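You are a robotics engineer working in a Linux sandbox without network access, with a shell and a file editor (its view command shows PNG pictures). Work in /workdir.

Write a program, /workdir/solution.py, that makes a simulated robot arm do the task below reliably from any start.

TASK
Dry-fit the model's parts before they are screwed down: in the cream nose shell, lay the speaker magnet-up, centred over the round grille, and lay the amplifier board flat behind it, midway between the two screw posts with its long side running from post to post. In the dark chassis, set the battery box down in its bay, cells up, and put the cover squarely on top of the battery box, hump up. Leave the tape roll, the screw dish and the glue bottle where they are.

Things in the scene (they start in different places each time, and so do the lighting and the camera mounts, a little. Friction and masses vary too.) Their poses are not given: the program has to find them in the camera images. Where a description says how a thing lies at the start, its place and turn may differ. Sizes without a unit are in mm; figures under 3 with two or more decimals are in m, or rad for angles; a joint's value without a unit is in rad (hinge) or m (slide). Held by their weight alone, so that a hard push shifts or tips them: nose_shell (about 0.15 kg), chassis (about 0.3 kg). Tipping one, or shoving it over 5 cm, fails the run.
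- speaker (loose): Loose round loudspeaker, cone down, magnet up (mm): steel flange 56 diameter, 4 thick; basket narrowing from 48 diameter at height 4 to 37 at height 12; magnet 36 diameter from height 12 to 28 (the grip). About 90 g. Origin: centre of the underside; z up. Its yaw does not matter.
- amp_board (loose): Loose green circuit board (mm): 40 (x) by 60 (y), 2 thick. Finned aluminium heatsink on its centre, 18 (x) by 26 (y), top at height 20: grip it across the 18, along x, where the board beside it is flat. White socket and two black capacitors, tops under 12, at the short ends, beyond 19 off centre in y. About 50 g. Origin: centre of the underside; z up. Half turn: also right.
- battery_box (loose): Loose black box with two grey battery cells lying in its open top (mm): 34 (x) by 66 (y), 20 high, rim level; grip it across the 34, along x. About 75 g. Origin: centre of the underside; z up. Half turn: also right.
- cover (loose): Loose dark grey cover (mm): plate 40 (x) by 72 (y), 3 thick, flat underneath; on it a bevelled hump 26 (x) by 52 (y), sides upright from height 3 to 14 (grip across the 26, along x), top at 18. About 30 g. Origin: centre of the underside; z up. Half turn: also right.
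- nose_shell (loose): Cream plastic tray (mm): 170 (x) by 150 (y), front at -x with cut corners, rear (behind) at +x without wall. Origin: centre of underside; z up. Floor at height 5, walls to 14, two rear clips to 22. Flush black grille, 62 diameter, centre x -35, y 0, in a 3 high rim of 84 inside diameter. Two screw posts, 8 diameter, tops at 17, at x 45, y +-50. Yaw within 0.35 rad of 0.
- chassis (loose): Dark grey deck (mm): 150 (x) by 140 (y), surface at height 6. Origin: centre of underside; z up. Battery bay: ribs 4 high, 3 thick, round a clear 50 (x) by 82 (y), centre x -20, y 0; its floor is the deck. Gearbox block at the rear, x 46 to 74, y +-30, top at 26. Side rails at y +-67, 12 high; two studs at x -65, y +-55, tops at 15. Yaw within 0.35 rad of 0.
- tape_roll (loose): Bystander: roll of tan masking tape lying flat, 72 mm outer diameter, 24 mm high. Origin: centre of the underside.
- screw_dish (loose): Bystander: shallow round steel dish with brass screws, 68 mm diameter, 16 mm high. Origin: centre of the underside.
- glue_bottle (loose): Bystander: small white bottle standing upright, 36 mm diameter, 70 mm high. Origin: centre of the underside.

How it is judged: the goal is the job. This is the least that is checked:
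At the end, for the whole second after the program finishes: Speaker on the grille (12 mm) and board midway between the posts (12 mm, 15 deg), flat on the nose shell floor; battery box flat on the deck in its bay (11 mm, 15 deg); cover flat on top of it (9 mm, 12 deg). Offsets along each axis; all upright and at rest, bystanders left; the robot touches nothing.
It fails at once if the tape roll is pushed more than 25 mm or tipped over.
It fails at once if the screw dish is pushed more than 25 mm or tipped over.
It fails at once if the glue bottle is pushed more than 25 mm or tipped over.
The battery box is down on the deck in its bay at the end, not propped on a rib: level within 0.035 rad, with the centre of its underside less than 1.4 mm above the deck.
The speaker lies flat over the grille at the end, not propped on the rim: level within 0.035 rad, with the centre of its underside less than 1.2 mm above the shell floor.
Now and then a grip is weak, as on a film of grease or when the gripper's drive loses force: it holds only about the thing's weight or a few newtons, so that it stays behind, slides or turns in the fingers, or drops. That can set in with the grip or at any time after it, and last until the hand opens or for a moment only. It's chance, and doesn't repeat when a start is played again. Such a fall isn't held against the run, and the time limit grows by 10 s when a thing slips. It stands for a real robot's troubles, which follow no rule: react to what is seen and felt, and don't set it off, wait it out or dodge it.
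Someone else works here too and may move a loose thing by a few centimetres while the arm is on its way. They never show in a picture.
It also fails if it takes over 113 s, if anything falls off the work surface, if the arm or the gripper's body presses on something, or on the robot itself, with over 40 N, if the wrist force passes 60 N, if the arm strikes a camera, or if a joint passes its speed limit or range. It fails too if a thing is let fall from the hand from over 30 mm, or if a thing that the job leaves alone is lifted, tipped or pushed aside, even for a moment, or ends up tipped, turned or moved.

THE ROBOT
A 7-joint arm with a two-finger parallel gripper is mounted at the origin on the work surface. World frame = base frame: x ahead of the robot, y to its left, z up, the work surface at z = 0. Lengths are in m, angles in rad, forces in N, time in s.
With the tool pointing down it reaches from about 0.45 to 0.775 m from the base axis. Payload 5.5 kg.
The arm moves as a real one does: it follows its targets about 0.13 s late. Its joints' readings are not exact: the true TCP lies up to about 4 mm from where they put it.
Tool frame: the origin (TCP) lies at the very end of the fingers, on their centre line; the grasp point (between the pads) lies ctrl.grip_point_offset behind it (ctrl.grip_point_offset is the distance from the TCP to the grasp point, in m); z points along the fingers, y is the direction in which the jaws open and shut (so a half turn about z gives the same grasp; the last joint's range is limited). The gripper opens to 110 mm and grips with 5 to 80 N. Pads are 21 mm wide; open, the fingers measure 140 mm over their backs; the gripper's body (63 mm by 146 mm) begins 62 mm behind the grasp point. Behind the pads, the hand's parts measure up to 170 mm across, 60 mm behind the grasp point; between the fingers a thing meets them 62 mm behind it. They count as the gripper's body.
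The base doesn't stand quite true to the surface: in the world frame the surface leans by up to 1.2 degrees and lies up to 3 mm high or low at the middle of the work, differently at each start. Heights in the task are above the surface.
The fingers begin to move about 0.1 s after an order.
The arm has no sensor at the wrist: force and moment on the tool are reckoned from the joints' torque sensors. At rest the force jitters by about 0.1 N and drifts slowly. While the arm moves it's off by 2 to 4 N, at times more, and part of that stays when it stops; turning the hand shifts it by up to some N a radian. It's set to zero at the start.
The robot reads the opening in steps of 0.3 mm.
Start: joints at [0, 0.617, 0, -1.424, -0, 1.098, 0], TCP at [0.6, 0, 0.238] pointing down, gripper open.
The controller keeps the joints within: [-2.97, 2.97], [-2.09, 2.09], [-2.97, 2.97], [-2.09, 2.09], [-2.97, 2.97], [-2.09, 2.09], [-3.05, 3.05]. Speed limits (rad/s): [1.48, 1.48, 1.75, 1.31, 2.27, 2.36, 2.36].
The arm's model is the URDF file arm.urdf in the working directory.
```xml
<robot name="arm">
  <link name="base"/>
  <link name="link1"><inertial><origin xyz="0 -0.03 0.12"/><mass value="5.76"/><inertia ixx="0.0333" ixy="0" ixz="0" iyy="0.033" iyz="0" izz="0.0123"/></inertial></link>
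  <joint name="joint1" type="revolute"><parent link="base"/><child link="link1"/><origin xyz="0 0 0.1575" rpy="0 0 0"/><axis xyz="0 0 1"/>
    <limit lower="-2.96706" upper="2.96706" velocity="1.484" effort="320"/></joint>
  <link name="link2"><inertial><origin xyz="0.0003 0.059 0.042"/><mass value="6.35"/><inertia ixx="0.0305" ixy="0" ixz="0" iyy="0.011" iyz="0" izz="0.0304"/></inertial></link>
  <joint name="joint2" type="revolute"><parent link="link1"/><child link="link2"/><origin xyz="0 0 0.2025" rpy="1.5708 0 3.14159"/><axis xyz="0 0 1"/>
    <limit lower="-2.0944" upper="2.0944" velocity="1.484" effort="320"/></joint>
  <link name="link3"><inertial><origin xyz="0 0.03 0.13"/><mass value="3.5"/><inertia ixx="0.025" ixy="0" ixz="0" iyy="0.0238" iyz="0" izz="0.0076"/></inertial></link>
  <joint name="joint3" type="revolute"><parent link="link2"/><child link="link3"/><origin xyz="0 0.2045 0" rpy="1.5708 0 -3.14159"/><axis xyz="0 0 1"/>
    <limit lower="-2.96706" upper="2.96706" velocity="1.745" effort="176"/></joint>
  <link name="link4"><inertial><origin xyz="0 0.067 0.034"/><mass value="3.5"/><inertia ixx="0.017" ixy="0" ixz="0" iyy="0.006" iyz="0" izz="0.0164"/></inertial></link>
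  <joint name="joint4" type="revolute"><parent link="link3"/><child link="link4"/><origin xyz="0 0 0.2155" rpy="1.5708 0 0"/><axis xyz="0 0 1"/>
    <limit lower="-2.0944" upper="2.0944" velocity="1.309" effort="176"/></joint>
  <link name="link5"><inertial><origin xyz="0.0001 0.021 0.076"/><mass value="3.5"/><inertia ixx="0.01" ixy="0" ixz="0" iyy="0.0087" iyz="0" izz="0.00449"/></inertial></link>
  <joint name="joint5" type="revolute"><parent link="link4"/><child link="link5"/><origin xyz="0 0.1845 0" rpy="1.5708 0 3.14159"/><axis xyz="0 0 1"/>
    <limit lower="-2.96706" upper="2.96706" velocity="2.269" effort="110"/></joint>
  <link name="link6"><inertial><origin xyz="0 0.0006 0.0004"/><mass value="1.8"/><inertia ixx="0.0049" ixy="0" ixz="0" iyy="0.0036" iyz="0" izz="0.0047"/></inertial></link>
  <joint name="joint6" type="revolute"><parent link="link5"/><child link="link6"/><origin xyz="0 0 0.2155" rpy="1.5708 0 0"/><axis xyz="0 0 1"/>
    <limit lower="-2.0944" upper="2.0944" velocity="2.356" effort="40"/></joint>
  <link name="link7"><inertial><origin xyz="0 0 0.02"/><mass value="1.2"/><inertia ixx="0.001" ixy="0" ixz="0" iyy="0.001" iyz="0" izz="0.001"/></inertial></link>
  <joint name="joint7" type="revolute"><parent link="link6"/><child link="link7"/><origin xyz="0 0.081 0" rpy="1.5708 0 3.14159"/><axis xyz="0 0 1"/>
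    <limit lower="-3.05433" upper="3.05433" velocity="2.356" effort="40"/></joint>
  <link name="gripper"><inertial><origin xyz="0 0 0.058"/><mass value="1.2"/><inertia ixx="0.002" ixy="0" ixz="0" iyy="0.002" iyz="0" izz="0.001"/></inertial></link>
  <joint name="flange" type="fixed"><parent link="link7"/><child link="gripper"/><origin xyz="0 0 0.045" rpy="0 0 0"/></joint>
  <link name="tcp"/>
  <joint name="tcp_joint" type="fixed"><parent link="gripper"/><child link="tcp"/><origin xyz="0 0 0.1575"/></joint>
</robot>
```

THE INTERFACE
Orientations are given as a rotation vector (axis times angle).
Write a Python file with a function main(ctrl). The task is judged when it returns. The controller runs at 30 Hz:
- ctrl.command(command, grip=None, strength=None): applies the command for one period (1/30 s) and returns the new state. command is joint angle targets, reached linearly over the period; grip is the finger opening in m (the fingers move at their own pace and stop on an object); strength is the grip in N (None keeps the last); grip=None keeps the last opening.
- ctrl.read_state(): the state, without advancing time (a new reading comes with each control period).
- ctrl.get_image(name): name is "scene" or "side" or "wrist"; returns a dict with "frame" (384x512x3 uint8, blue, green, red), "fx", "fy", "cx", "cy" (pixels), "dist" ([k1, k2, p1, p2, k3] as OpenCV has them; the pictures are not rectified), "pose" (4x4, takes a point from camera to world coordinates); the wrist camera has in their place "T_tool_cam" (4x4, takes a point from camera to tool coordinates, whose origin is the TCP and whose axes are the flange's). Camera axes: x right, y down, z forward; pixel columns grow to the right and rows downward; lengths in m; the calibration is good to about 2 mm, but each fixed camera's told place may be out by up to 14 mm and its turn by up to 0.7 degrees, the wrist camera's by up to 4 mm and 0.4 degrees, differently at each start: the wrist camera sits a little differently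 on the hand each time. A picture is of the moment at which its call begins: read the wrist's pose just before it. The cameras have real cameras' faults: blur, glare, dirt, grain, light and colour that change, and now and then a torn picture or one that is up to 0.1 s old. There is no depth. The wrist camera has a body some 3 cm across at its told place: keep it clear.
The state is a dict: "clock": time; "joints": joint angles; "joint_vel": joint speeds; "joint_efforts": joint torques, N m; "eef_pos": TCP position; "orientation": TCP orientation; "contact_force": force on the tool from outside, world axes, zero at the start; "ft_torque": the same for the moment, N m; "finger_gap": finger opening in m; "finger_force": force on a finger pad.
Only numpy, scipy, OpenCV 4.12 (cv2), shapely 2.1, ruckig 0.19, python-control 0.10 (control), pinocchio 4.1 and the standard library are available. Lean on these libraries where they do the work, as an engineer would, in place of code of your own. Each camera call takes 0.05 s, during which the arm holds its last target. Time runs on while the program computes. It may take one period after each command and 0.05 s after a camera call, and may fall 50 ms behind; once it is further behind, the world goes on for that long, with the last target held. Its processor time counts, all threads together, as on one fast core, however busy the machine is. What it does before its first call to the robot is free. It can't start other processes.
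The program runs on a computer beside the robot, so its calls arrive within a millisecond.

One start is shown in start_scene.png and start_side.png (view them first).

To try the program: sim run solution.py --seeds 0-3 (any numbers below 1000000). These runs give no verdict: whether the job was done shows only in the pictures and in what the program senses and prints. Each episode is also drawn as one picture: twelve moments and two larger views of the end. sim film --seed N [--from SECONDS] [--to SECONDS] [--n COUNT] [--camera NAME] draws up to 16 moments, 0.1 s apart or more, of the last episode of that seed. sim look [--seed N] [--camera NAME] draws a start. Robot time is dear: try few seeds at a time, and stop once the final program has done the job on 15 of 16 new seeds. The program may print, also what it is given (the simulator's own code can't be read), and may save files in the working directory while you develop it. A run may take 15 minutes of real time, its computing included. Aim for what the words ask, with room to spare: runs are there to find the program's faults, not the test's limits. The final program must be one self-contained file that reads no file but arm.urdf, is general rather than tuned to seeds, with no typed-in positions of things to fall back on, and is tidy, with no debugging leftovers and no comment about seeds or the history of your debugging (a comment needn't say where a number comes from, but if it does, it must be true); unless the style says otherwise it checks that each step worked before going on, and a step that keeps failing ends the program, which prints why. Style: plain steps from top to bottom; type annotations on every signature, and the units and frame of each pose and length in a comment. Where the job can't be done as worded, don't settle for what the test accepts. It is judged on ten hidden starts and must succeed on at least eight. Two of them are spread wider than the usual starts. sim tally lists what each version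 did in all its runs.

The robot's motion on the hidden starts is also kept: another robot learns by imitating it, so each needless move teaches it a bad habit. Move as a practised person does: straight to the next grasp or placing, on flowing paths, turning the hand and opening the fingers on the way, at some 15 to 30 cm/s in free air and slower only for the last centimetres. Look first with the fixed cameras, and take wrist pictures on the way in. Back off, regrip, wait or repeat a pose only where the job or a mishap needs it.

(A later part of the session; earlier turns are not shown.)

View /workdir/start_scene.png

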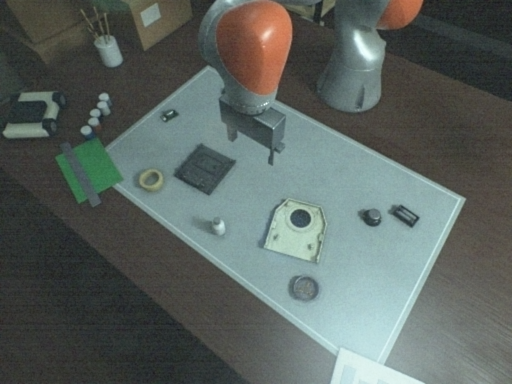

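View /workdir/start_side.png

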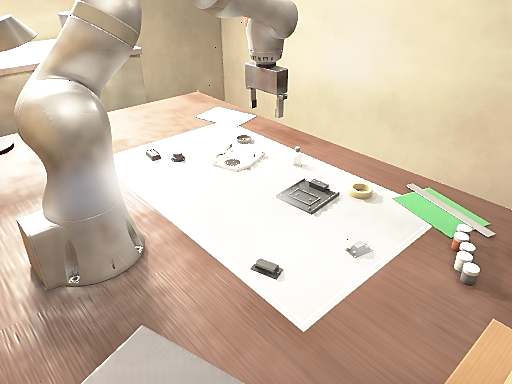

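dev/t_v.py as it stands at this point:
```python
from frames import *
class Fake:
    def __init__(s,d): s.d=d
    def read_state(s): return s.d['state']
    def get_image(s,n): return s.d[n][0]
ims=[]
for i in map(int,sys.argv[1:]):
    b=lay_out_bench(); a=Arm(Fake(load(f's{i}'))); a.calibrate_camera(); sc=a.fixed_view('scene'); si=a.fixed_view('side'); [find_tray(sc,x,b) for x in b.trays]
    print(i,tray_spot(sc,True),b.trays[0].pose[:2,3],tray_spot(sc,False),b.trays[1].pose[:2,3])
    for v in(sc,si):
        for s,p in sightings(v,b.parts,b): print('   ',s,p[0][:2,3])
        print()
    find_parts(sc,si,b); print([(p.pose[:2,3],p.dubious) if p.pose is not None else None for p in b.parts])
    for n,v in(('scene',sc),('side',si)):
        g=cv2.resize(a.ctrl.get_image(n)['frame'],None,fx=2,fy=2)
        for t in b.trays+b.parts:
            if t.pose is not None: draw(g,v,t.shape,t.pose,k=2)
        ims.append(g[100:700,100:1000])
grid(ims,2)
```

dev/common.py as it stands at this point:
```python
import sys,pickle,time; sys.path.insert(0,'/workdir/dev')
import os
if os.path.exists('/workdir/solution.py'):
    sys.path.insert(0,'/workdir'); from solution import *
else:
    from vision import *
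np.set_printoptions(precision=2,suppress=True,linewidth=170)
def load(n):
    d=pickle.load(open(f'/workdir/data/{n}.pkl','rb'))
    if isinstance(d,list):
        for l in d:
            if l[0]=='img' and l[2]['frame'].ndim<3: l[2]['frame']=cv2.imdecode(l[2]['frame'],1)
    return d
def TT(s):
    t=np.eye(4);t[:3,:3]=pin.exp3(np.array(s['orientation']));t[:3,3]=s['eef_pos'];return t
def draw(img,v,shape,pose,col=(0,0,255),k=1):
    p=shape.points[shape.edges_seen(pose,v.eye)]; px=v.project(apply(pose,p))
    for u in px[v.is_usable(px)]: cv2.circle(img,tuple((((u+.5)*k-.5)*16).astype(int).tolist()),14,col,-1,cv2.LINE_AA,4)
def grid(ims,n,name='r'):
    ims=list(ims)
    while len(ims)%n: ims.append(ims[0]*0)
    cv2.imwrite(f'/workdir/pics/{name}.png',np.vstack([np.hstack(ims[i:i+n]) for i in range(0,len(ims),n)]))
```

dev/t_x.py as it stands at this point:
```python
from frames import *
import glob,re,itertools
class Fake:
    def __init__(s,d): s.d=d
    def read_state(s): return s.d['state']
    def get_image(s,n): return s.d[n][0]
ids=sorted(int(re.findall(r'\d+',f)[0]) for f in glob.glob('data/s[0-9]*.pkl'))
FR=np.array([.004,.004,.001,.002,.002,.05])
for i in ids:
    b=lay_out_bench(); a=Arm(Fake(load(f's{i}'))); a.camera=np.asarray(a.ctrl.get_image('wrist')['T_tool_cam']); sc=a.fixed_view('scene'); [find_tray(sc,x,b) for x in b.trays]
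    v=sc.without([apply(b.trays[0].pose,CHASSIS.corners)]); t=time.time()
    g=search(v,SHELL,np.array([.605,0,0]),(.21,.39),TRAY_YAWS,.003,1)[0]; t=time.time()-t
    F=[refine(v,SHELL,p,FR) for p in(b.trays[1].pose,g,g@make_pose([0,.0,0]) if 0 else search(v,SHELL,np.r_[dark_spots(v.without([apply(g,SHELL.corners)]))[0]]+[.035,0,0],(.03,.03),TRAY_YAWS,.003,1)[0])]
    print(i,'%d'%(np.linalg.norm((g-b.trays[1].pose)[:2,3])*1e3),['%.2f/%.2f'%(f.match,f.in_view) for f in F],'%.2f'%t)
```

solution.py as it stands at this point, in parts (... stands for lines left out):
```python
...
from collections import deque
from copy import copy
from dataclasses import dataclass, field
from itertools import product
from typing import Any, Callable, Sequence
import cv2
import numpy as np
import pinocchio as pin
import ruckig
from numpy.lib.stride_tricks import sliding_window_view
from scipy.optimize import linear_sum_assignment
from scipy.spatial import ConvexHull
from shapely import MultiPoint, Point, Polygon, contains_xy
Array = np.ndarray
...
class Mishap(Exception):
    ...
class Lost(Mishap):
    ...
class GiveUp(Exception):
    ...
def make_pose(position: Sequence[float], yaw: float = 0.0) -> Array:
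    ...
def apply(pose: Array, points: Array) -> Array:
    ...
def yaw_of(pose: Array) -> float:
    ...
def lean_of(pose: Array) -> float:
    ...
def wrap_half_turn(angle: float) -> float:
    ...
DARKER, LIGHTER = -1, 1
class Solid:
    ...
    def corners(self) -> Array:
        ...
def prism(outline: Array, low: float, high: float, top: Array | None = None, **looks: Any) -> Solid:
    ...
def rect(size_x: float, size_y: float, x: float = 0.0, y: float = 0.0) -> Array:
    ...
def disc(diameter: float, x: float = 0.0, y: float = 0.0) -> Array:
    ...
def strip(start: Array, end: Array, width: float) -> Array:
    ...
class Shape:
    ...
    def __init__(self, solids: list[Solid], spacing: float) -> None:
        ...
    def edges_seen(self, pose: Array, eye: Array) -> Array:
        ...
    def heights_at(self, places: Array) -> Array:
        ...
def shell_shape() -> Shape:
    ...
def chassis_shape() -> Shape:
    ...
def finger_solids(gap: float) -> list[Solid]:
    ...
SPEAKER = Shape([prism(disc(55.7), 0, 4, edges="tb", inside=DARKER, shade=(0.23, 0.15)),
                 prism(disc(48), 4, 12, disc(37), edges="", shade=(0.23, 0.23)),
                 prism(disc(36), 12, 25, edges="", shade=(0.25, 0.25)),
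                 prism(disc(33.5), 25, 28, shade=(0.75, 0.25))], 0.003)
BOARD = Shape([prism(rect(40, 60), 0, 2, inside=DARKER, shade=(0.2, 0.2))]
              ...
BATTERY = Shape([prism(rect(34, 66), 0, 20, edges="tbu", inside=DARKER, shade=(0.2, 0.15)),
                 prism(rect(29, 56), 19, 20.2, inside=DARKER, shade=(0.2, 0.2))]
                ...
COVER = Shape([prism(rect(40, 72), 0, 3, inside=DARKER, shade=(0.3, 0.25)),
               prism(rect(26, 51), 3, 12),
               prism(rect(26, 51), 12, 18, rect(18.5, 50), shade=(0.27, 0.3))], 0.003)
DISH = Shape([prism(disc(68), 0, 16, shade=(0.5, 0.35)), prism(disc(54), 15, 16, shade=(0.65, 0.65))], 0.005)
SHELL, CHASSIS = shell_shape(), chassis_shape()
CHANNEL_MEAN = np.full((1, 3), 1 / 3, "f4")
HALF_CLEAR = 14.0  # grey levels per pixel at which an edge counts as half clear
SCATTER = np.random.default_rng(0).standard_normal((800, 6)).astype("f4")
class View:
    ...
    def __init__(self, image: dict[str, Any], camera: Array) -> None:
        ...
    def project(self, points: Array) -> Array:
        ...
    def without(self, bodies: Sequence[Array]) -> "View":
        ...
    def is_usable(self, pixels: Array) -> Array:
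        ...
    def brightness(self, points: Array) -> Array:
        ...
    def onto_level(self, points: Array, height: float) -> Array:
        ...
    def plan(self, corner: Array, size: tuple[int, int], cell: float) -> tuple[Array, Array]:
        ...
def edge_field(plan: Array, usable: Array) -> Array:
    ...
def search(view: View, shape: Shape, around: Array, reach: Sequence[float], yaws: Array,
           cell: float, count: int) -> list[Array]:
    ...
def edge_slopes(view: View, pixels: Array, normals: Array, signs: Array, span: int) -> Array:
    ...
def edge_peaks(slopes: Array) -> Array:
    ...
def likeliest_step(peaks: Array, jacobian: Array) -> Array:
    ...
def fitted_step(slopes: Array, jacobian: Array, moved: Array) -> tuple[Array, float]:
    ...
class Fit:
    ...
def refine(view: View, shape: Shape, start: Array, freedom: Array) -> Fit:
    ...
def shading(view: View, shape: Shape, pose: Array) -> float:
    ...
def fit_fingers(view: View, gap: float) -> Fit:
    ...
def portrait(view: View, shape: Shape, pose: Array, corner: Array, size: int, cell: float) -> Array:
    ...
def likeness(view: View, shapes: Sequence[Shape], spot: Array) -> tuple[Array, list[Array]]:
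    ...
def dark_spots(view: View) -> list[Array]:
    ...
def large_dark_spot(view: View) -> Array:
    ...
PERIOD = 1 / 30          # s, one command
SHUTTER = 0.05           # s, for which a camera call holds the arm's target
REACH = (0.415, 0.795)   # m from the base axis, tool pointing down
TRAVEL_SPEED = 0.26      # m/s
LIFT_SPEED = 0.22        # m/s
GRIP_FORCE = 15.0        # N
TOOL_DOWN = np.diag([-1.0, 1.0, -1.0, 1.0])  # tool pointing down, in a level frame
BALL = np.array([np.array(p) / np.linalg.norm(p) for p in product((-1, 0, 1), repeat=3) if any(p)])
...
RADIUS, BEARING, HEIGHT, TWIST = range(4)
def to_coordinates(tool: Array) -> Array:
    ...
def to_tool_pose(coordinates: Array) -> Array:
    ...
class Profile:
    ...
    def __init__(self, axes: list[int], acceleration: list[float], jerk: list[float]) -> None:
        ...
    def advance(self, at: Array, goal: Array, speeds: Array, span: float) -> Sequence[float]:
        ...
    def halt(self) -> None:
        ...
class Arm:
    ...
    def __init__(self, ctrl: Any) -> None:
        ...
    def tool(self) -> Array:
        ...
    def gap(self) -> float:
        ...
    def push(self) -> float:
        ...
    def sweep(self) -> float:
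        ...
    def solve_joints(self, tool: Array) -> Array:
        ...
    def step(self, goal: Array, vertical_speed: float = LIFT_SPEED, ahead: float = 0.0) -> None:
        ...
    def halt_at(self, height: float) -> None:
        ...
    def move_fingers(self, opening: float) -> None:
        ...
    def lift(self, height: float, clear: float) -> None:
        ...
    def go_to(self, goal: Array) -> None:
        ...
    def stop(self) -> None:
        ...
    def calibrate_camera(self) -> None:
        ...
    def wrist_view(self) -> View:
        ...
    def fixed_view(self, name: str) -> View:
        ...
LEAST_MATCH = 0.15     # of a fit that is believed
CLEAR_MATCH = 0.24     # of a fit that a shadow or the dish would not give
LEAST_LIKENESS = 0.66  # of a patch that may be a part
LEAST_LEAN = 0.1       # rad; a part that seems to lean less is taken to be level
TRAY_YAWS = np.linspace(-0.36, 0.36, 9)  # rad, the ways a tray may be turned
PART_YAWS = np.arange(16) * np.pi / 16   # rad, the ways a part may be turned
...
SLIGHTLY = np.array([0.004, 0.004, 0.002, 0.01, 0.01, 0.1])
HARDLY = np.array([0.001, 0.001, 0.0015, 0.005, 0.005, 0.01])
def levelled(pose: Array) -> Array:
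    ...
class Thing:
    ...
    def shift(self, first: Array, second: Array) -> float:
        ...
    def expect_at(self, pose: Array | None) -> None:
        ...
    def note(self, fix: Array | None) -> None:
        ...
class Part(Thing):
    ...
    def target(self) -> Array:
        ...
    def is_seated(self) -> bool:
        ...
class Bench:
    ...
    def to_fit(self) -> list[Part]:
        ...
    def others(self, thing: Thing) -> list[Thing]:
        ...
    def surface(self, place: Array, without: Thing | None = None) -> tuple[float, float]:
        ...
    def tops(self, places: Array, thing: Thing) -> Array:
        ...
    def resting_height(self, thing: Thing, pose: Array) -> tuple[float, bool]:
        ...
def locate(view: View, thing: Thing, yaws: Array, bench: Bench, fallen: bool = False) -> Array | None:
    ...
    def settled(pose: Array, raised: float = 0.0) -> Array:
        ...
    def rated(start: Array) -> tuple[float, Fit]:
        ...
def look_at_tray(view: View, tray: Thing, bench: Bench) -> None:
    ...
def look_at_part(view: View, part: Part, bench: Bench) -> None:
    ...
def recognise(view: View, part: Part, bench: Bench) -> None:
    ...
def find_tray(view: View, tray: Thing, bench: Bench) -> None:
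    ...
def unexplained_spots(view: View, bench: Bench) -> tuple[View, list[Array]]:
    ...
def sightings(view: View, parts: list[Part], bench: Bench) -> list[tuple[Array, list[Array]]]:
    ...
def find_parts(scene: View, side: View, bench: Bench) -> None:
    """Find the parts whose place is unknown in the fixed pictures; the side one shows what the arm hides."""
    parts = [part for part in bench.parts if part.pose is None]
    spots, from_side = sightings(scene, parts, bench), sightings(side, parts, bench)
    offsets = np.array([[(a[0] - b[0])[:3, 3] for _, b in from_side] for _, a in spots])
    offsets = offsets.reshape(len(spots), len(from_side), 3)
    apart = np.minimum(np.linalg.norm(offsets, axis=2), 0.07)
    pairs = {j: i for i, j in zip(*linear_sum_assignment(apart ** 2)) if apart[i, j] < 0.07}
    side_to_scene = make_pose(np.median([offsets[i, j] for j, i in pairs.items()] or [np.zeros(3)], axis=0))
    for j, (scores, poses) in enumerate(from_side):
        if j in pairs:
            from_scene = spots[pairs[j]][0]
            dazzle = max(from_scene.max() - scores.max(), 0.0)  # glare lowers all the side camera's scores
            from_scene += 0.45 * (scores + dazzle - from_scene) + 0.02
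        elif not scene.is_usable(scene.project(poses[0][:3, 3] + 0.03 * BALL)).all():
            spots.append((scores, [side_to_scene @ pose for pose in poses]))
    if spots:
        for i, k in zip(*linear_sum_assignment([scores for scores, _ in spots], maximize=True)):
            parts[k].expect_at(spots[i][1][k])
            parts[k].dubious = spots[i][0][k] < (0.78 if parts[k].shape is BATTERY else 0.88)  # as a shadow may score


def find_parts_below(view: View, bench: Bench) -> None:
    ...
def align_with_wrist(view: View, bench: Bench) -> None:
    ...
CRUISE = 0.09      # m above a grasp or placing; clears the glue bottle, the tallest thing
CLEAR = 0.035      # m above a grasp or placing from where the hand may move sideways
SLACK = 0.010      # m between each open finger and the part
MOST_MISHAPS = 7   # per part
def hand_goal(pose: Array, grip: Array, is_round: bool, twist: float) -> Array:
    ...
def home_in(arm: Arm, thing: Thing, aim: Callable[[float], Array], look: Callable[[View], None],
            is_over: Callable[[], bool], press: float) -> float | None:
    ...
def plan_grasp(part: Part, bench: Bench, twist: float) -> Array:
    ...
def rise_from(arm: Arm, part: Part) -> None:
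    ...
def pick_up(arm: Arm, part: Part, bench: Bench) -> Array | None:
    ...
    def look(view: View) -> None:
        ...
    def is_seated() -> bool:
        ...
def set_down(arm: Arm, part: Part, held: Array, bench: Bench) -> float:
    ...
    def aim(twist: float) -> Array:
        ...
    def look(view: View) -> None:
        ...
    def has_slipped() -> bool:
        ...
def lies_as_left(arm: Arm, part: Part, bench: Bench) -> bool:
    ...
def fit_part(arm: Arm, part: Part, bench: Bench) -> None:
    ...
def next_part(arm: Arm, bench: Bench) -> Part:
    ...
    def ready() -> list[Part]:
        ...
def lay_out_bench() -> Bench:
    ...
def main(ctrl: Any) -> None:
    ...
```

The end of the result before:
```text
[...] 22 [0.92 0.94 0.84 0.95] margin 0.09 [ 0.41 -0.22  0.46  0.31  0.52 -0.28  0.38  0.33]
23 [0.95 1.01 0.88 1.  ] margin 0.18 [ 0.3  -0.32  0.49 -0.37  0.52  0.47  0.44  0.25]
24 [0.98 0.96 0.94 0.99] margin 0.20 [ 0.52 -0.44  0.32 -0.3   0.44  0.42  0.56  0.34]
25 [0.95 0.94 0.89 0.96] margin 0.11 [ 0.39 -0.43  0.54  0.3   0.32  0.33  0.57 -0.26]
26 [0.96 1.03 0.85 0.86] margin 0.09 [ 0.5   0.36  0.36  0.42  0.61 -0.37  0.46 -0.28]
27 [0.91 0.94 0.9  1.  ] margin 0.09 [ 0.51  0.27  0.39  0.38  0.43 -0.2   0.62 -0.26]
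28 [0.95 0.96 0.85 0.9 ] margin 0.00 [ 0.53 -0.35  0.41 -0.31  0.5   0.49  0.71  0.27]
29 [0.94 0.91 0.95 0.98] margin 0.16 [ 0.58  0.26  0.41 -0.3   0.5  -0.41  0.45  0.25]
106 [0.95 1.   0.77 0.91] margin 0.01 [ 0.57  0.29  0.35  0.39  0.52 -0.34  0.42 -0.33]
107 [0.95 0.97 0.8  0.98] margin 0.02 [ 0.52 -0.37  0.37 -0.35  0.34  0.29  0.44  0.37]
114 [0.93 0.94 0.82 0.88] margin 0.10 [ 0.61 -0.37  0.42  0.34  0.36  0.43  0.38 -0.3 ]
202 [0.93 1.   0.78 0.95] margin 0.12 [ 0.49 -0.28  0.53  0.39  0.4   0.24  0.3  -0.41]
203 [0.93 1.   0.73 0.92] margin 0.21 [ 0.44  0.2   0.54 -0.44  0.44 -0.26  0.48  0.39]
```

```bash
cd /workdir && export OMP_NUM_THREADS=1 OPENBLAS_NUM_THREADS=1; python3 dev/t_y.py | head -13; python3 dev/t_v.py 28 106 107
```

View /workdir/pics/r.png

```text
20 [(27, 0), (11, -6), (8, 3), (1, 0)]
21 [(2, 0), (3, -2), None, None]
22 [(10, 0), (6, 3), (3, -4), (350, 87)]
23 [(11, 0), (3, -1), (7, -1), (2, -2)]
24 [(41, 0), (13, 0), (7, 2), (6, 3)]
25 [(3, 0), (5, 0), (4, -3), (1, 3)]
26 [(5, 0), (7, -6), (13, 8), (6, -2)]
27 [(38, 0), (6, 1), (2, 1), (6, 3)]
28 [(6, 0), (14, -6), (235, 17), (317, 40)]
29 [(2, 0), (16, 0), (8, 4), (1, 3)]
106 [(2, 0), (7, 1), (13, -3), (21, -77)]
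107 [(4, 0), (17, -4), (8, 4), (6, -4)]
114 [(9, 0), (2, 0), (10, 0), (6, 6)]
Traceback (most recent call last):
  File "/workdir/dev/t_v.py", line 9, in <module>
    print(i,tray_spot(sc,True),b.trays[0].pose[:2,3],tray_spot(sc,False),b.trays[1].pose[:2,3])
            ^^^^^^^^^
NameError: name 'tray_spot' is not defined
```

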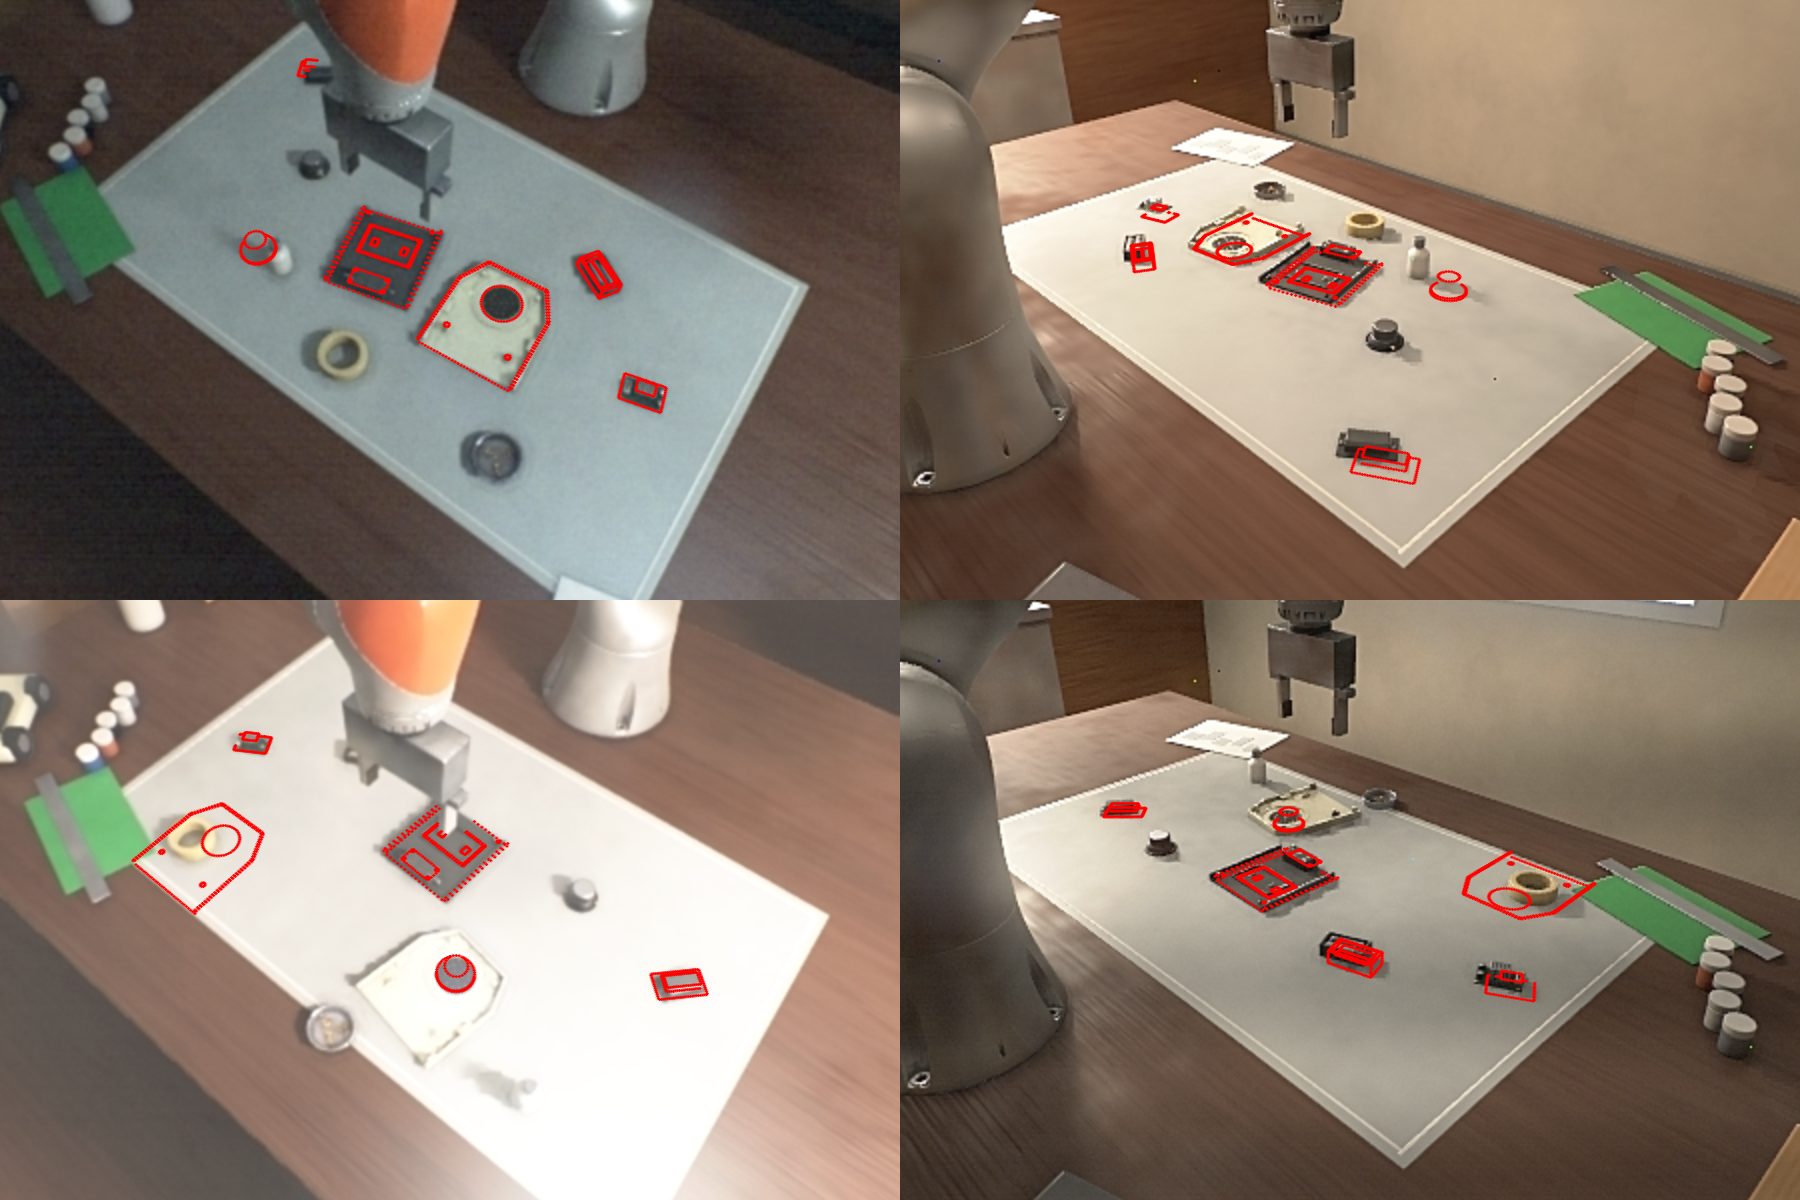

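```bash
cd /workdir && export OMP_NUM_THREADS=1 OPENBLAS_NUM_THREADS=1; sed -i 's/print(i,tray_spot.*/print(i)/' dev/t_v.py; python3 dev/t_v.py 28 106 107
```

View /workdir/pics/r.png

```text
28
    [0.8  0.89 0.86 0.95] [0.49 0.49]
    [0.71 0.77 0.82 0.79] [0.33 0.33]
    [0.92 0.89 0.71 0.79] [ 0.53 -0.35]
    [0.69 0.75 0.74 0.88] [0.7  0.27]

    [0.94 0.83 0.56 0.78] [ 0.52 -0.37]
    [0.84 0.76 0.66 0.74] [0.32 0.28]
    [0.68 0.71 0.64 0.81] [0.48 0.45]
    [0.84 0.96 0.6  0.81] [ 0.4  -0.34]
    [0.62 0.64 0.64 0.76] [0.69 0.25]

[(array([ 0.53, -0.35]), np.False_), (array([ 0.41, -0.31]), np.False_), (array([0.5 , 0.49]), np.False_), (array([0.71, 0.27]), np.False_)]
106
    [0.85 0.98 0.68 0.8 ] [0.34 0.39]
    [0.93 0.82 0.62 0.67] [0.57 0.29]
    [0.63 0.63 0.75 0.64] [ 0.52 -0.34]
    [0.83 0.78 0.68 0.86] [ 0.42 -0.34]
    [0.52 0.63 0.67 0.73] [0.7  0.25]

    [0.93 0.84 0.65 0.84] [0.56 0.28]
    [0.82 0.89 0.57 0.8 ] [0.34 0.37]
    [0.84 0.88 0.7  0.93] [ 0.39 -0.34]
    [0.72 0.75 0.76 0.75] [ 0.48 -0.37]
    [0.7  0.65 0.82 0.84] [0.72 0.26]
    [0.57 0.54 0.62 0.69] [0.75 0.3 ]

[(array([0.57, 0.29]), np.False_), (array([0.35, 0.39]), np.False_), (array([ 0.52, -0.34]), np.True_), (array([ 0.42, -0.33]), np.False_)]
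107
    [0.82 0.89 0.87 0.96] [0.44 0.36]
    [0.73 0.73 0.85 0.79] [0.34 0.29]
    [0.92 0.84 0.68 0.81] [ 0.52 -0.37]
    [0.61 0.63 0.77 0.7 ] [ 0.71 -0.3 ]
    [0.58 0.69 0.53 0.71] [0.2  0.51]

    [0.93 0.85 0.54 0.8 ] [ 0.49 -0.36]
    [0.82 0.79 0.66 0.77] [0.3  0.26]
    [0.66 0.7  0.68 0.82] [0.39 0.34]
    [0.88 0.97 0.6  0.81] [ 0.34 -0.35]
    [0.57 0.57 0.64 0.69] [ 0.68 -0.29]
    [0.56 0.61 0.53 0.67] [0.7  0.29]

[(array([ 0.52, -0.37]), np.False_), (array([ 0.37, -0.35]), np.False_), (array([0.34, 0.29]), np.False_), (array([0.44, 0.37]), np.False_)]
```

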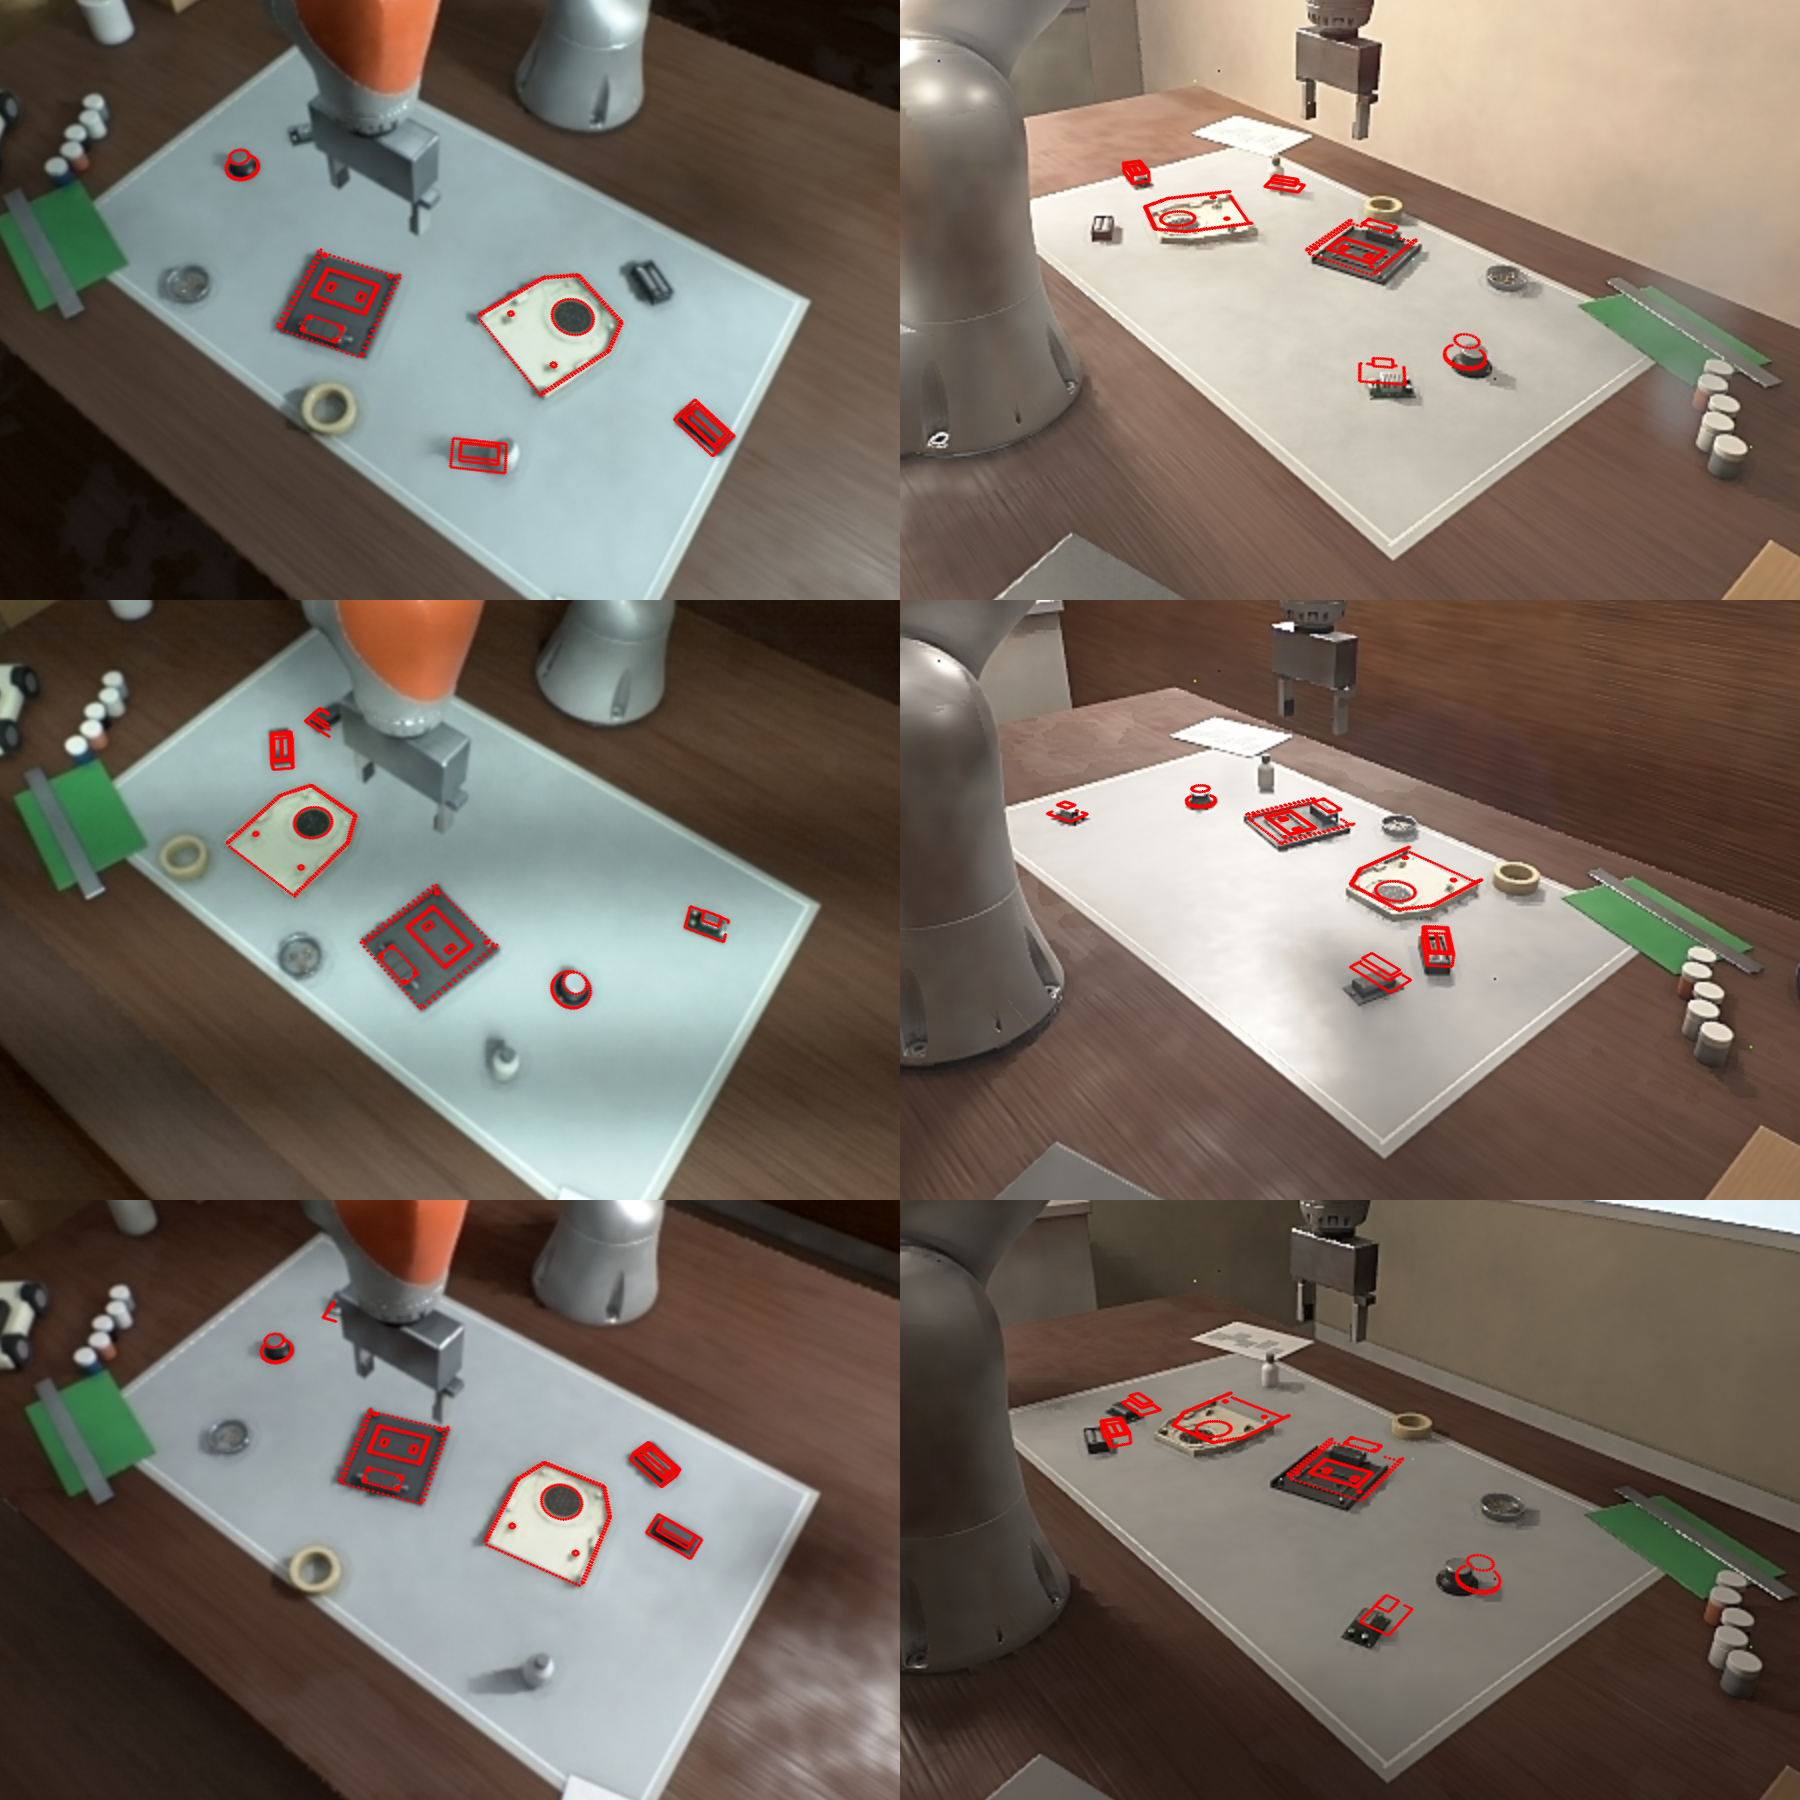

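```bash
cd /workdir && export OMP_NUM_THREADS=1 OPENBLAS_NUM_THREADS=1; python3 - <<'E'
exec(open('dev/ed.py').read())
between('''        if j in pairs:
''','''    if spots:''','''        sighting = (scores, [side_to_scene @ pose for pose in poses])
        is_hidden = not scene.is_usable(scene.project(sighting[1][0][:3, 3] + 0.035 * BALL)).all()
        if j not in pairs:
            spots += [sighting] * is_hidden
        elif is_hidden and scores.max() > spots[pairs[j]][0].max():
            spots[pairs[j]] = (np.maximum(scores, spots[pairs[j]][0]), sighting[1])
        else:
            spots[pairs[j]][0][:] += 0.3 * (scores - scores.max()) + 0.02
''')
save()
E
cat > dev/t_d.py <<'E'
from common import *
import glob,re
class Fake:
    def __init__(s,d): s.d=d
    def read_state(s): return s.d['state']
    def get_image(s,n): return s.d[n][0]
G=np.array([[x,y,.01] for x in np.arange(-.05,.051,.003) for y in np.arange(-.05,.051,.003) if x*x+y*y<.05**2])
for i in sorted(int(re.findall(r'\d+',f)[0]) for f in glob.glob('data/s[0-9]*.pkl')):
    b=lay_out_bench(); a=Arm(Fake(load(f's{i}'))); a.camera=np.asarray(a.ctrl.get_image('wrist')['T_tool_cam'])
    sc,si=a.fixed_view('scene'),a.fixed_view('side'); [find_tray(sc,x,b) for x in b.trays]; S=[sightings(v,b.parts,b) for v in (sc,si)]; find_parts(sc,si,b); o=''
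    for v,s in zip((sc,si),S):
        T,D=[],[]
        for scs,ps in s:
            g=v.brightness(ps[0][:3,3]+G); lo,hi=np.percentile(g,(5,70)); true=min(np.linalg.norm((p.pose-ps[0])[:2,3]) for p in b.parts if p.pose is not None)<.06
            (T if true else D).append('%.2f'%(1-lo/hi)+('' if true else '(%.2f)'%scs.max()))
        o+=(' '.join(T)).ljust(20)+'| '+' '.join(D).ljust(34)+'||'
    print(str(i).ljust(4),o)
E
python3 dev/t_d.py
```

```text
0    0.80 0.66 0.66      |                                   ||0.87 0.83 0.91 0.83 | 0.39(0.70)                        ||
1    0.69 0.67 0.65      |                                   ||0.88 0.97 0.83 0.85 | 0.57(0.68) 0.80(0.89) 0.63(0.66) 0.18(0.67)||
2    0.80 0.73 0.74      |                                   ||0.87 0.78 0.82 0.64 |                                   ||
3    0.75 0.81 0.64 0.78 |                                   ||0.90 0.87 0.86 0.81 | 0.76(0.81)                        ||
4    0.74 0.72 0.66 0.65 |                                   ||0.90 0.79 0.73 0.86 | 0.77(0.83) 0.48(0.68) 0.60(0.66) 0.40(0.75)||
5    0.65 0.76           | 0.33(0.72)                        ||0.89 0.86 0.71      | 0.39(0.80) 0.35(0.74) 0.30(0.73)  ||
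6    0.73 0.79 0.71      |                                   ||0.93 0.83 0.86      | 0.68(0.81)                        ||
7    0.69 0.76 0.67      |                                   ||0.78 0.79 0.75 0.69 |                                   ||
8    0.80 0.69 0.76 0.76 |                                   ||0.84 0.78 0.85 0.58 | 0.62(0.81) 0.37(0.72)             ||
9    0.79 0.65 0.67      | 0.27(0.70)                        ||0.69 0.73 0.68 0.73 | 0.70(0.71) 0.58(0.67) 0.39(0.78) 0.57(0.69)||
10   0.68 0.74 0.70 0.71 | 0.43(0.74)                        ||0.70 0.71 0.76 0.68 | 0.41(0.80)                        ||
11   0.74 0.77 0.71      |                                   ||0.76 0.47           | 0.57(0.80) 0.53(0.82)             ||
12   0.68 0.68 0.61 0.57 |                                   ||0.89 0.96 0.78 0.91 |                                   ||
13   0.64 0.72 0.71      | 0.30(0.67)                        ||0.87 0.85 0.82 0.65 | 0.75(0.83) 0.41(0.81)             ||
14   0.68 0.78 0.74      | 0.45(0.74)                        ||0.93 0.94 0.80 0.75 | 0.55(0.91)                        ||
15   0.73 0.69 0.75 0.69 | 0.26(0.74) 0.30(0.69)             ||0.90 0.92 0.88 0.65 | 0.69(0.88)                        ||
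16   0.62 0.58 0.55 0.29 |                                   ||0.92 0.90 0.87 0.78 |                                   ||
17   0.68 0.67 0.65 0.60 |                                   ||0.90 0.83 0.76 0.75 |                                   ||
18   0.75 0.66 0.71      |                                   ||0.85 0.79 0.72 0.68 | 0.63(0.68) 0.42(0.79)             ||
19   0.74 0.75 0.69 0.66 |                                   ||0.79 0.78 0.77 0.80 |                                   ||
20   0.84 0.70 0.84      | 0.39(0.81)                        ||0.88 0.82 0.87 0.81 | 0.39(0.81)                        ||
21   0.65 0.56 0.57      |                                   ||0.82 0.78 0.68      | 0.75(0.72) 0.67(0.86)             ||
22   0.72 0.75 0.74      | 0.23(0.86)                        ||0.88 0.80 0.72      |                                   ||
23   0.79 0.72 0.64      |                                   ||0.86 0.80 0.88 0.79 | 0.56(0.71)                        ||
24   0.76 0.75 0.64      |                                   ||0.88 0.82 0.80 0.83 |                                   ||
25   0.58 0.70 0.69 0.61 | 0.31(0.81)                        ||0.87 0.88 0.85 0.84 | 0.56(0.71)                        ||
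26   0.79 0.76 0.65      | 0.38(0.73)                        ||0.81 0.82 0.69      | 0.65(0.71) 0.42(0.80)             ||
27   0.68 0.78 0.74      |                                   ||0.82 0.90 0.81 0.76 |                                   ||
28   0.83 0.75 0.79      | 0.50(0.88)                        ||0.79 0.79 0.75 0.78 | 0.46(0.76)                        ||
29   0.54 0.56 0.53      |                                   ||0.72 0.72 0.70 0.66 | 0.62(0.82) 0.55(0.76) 0.63(0.81)  ||
106  0.72 0.76 0.62 0.72 | 0.44(0.73)                        ||0.81 0.85 0.69 0.76 | 0.58(0.84) 0.55(0.69)             ||
107  0.83 0.79 0.81      | 0.42(0.77) 0.19(0.71)             ||0.84 0.88 0.86 0.80 | 0.57(0.69) 0.39(0.67)             ||
114  0.72 0.72 0.61      |                                   ||0.75 0.69 0.67 0.62 |                                   ||
202  0.68 0.63           | 0.32(0.76)                        ||0.83 0.84 0.89 0.73 | 0.65(0.74) 0.44(0.78)             ||
203  0.56 0.46 0.51      |                                   ||0.85 0.91 0.94 0.85 |                                   ||
```

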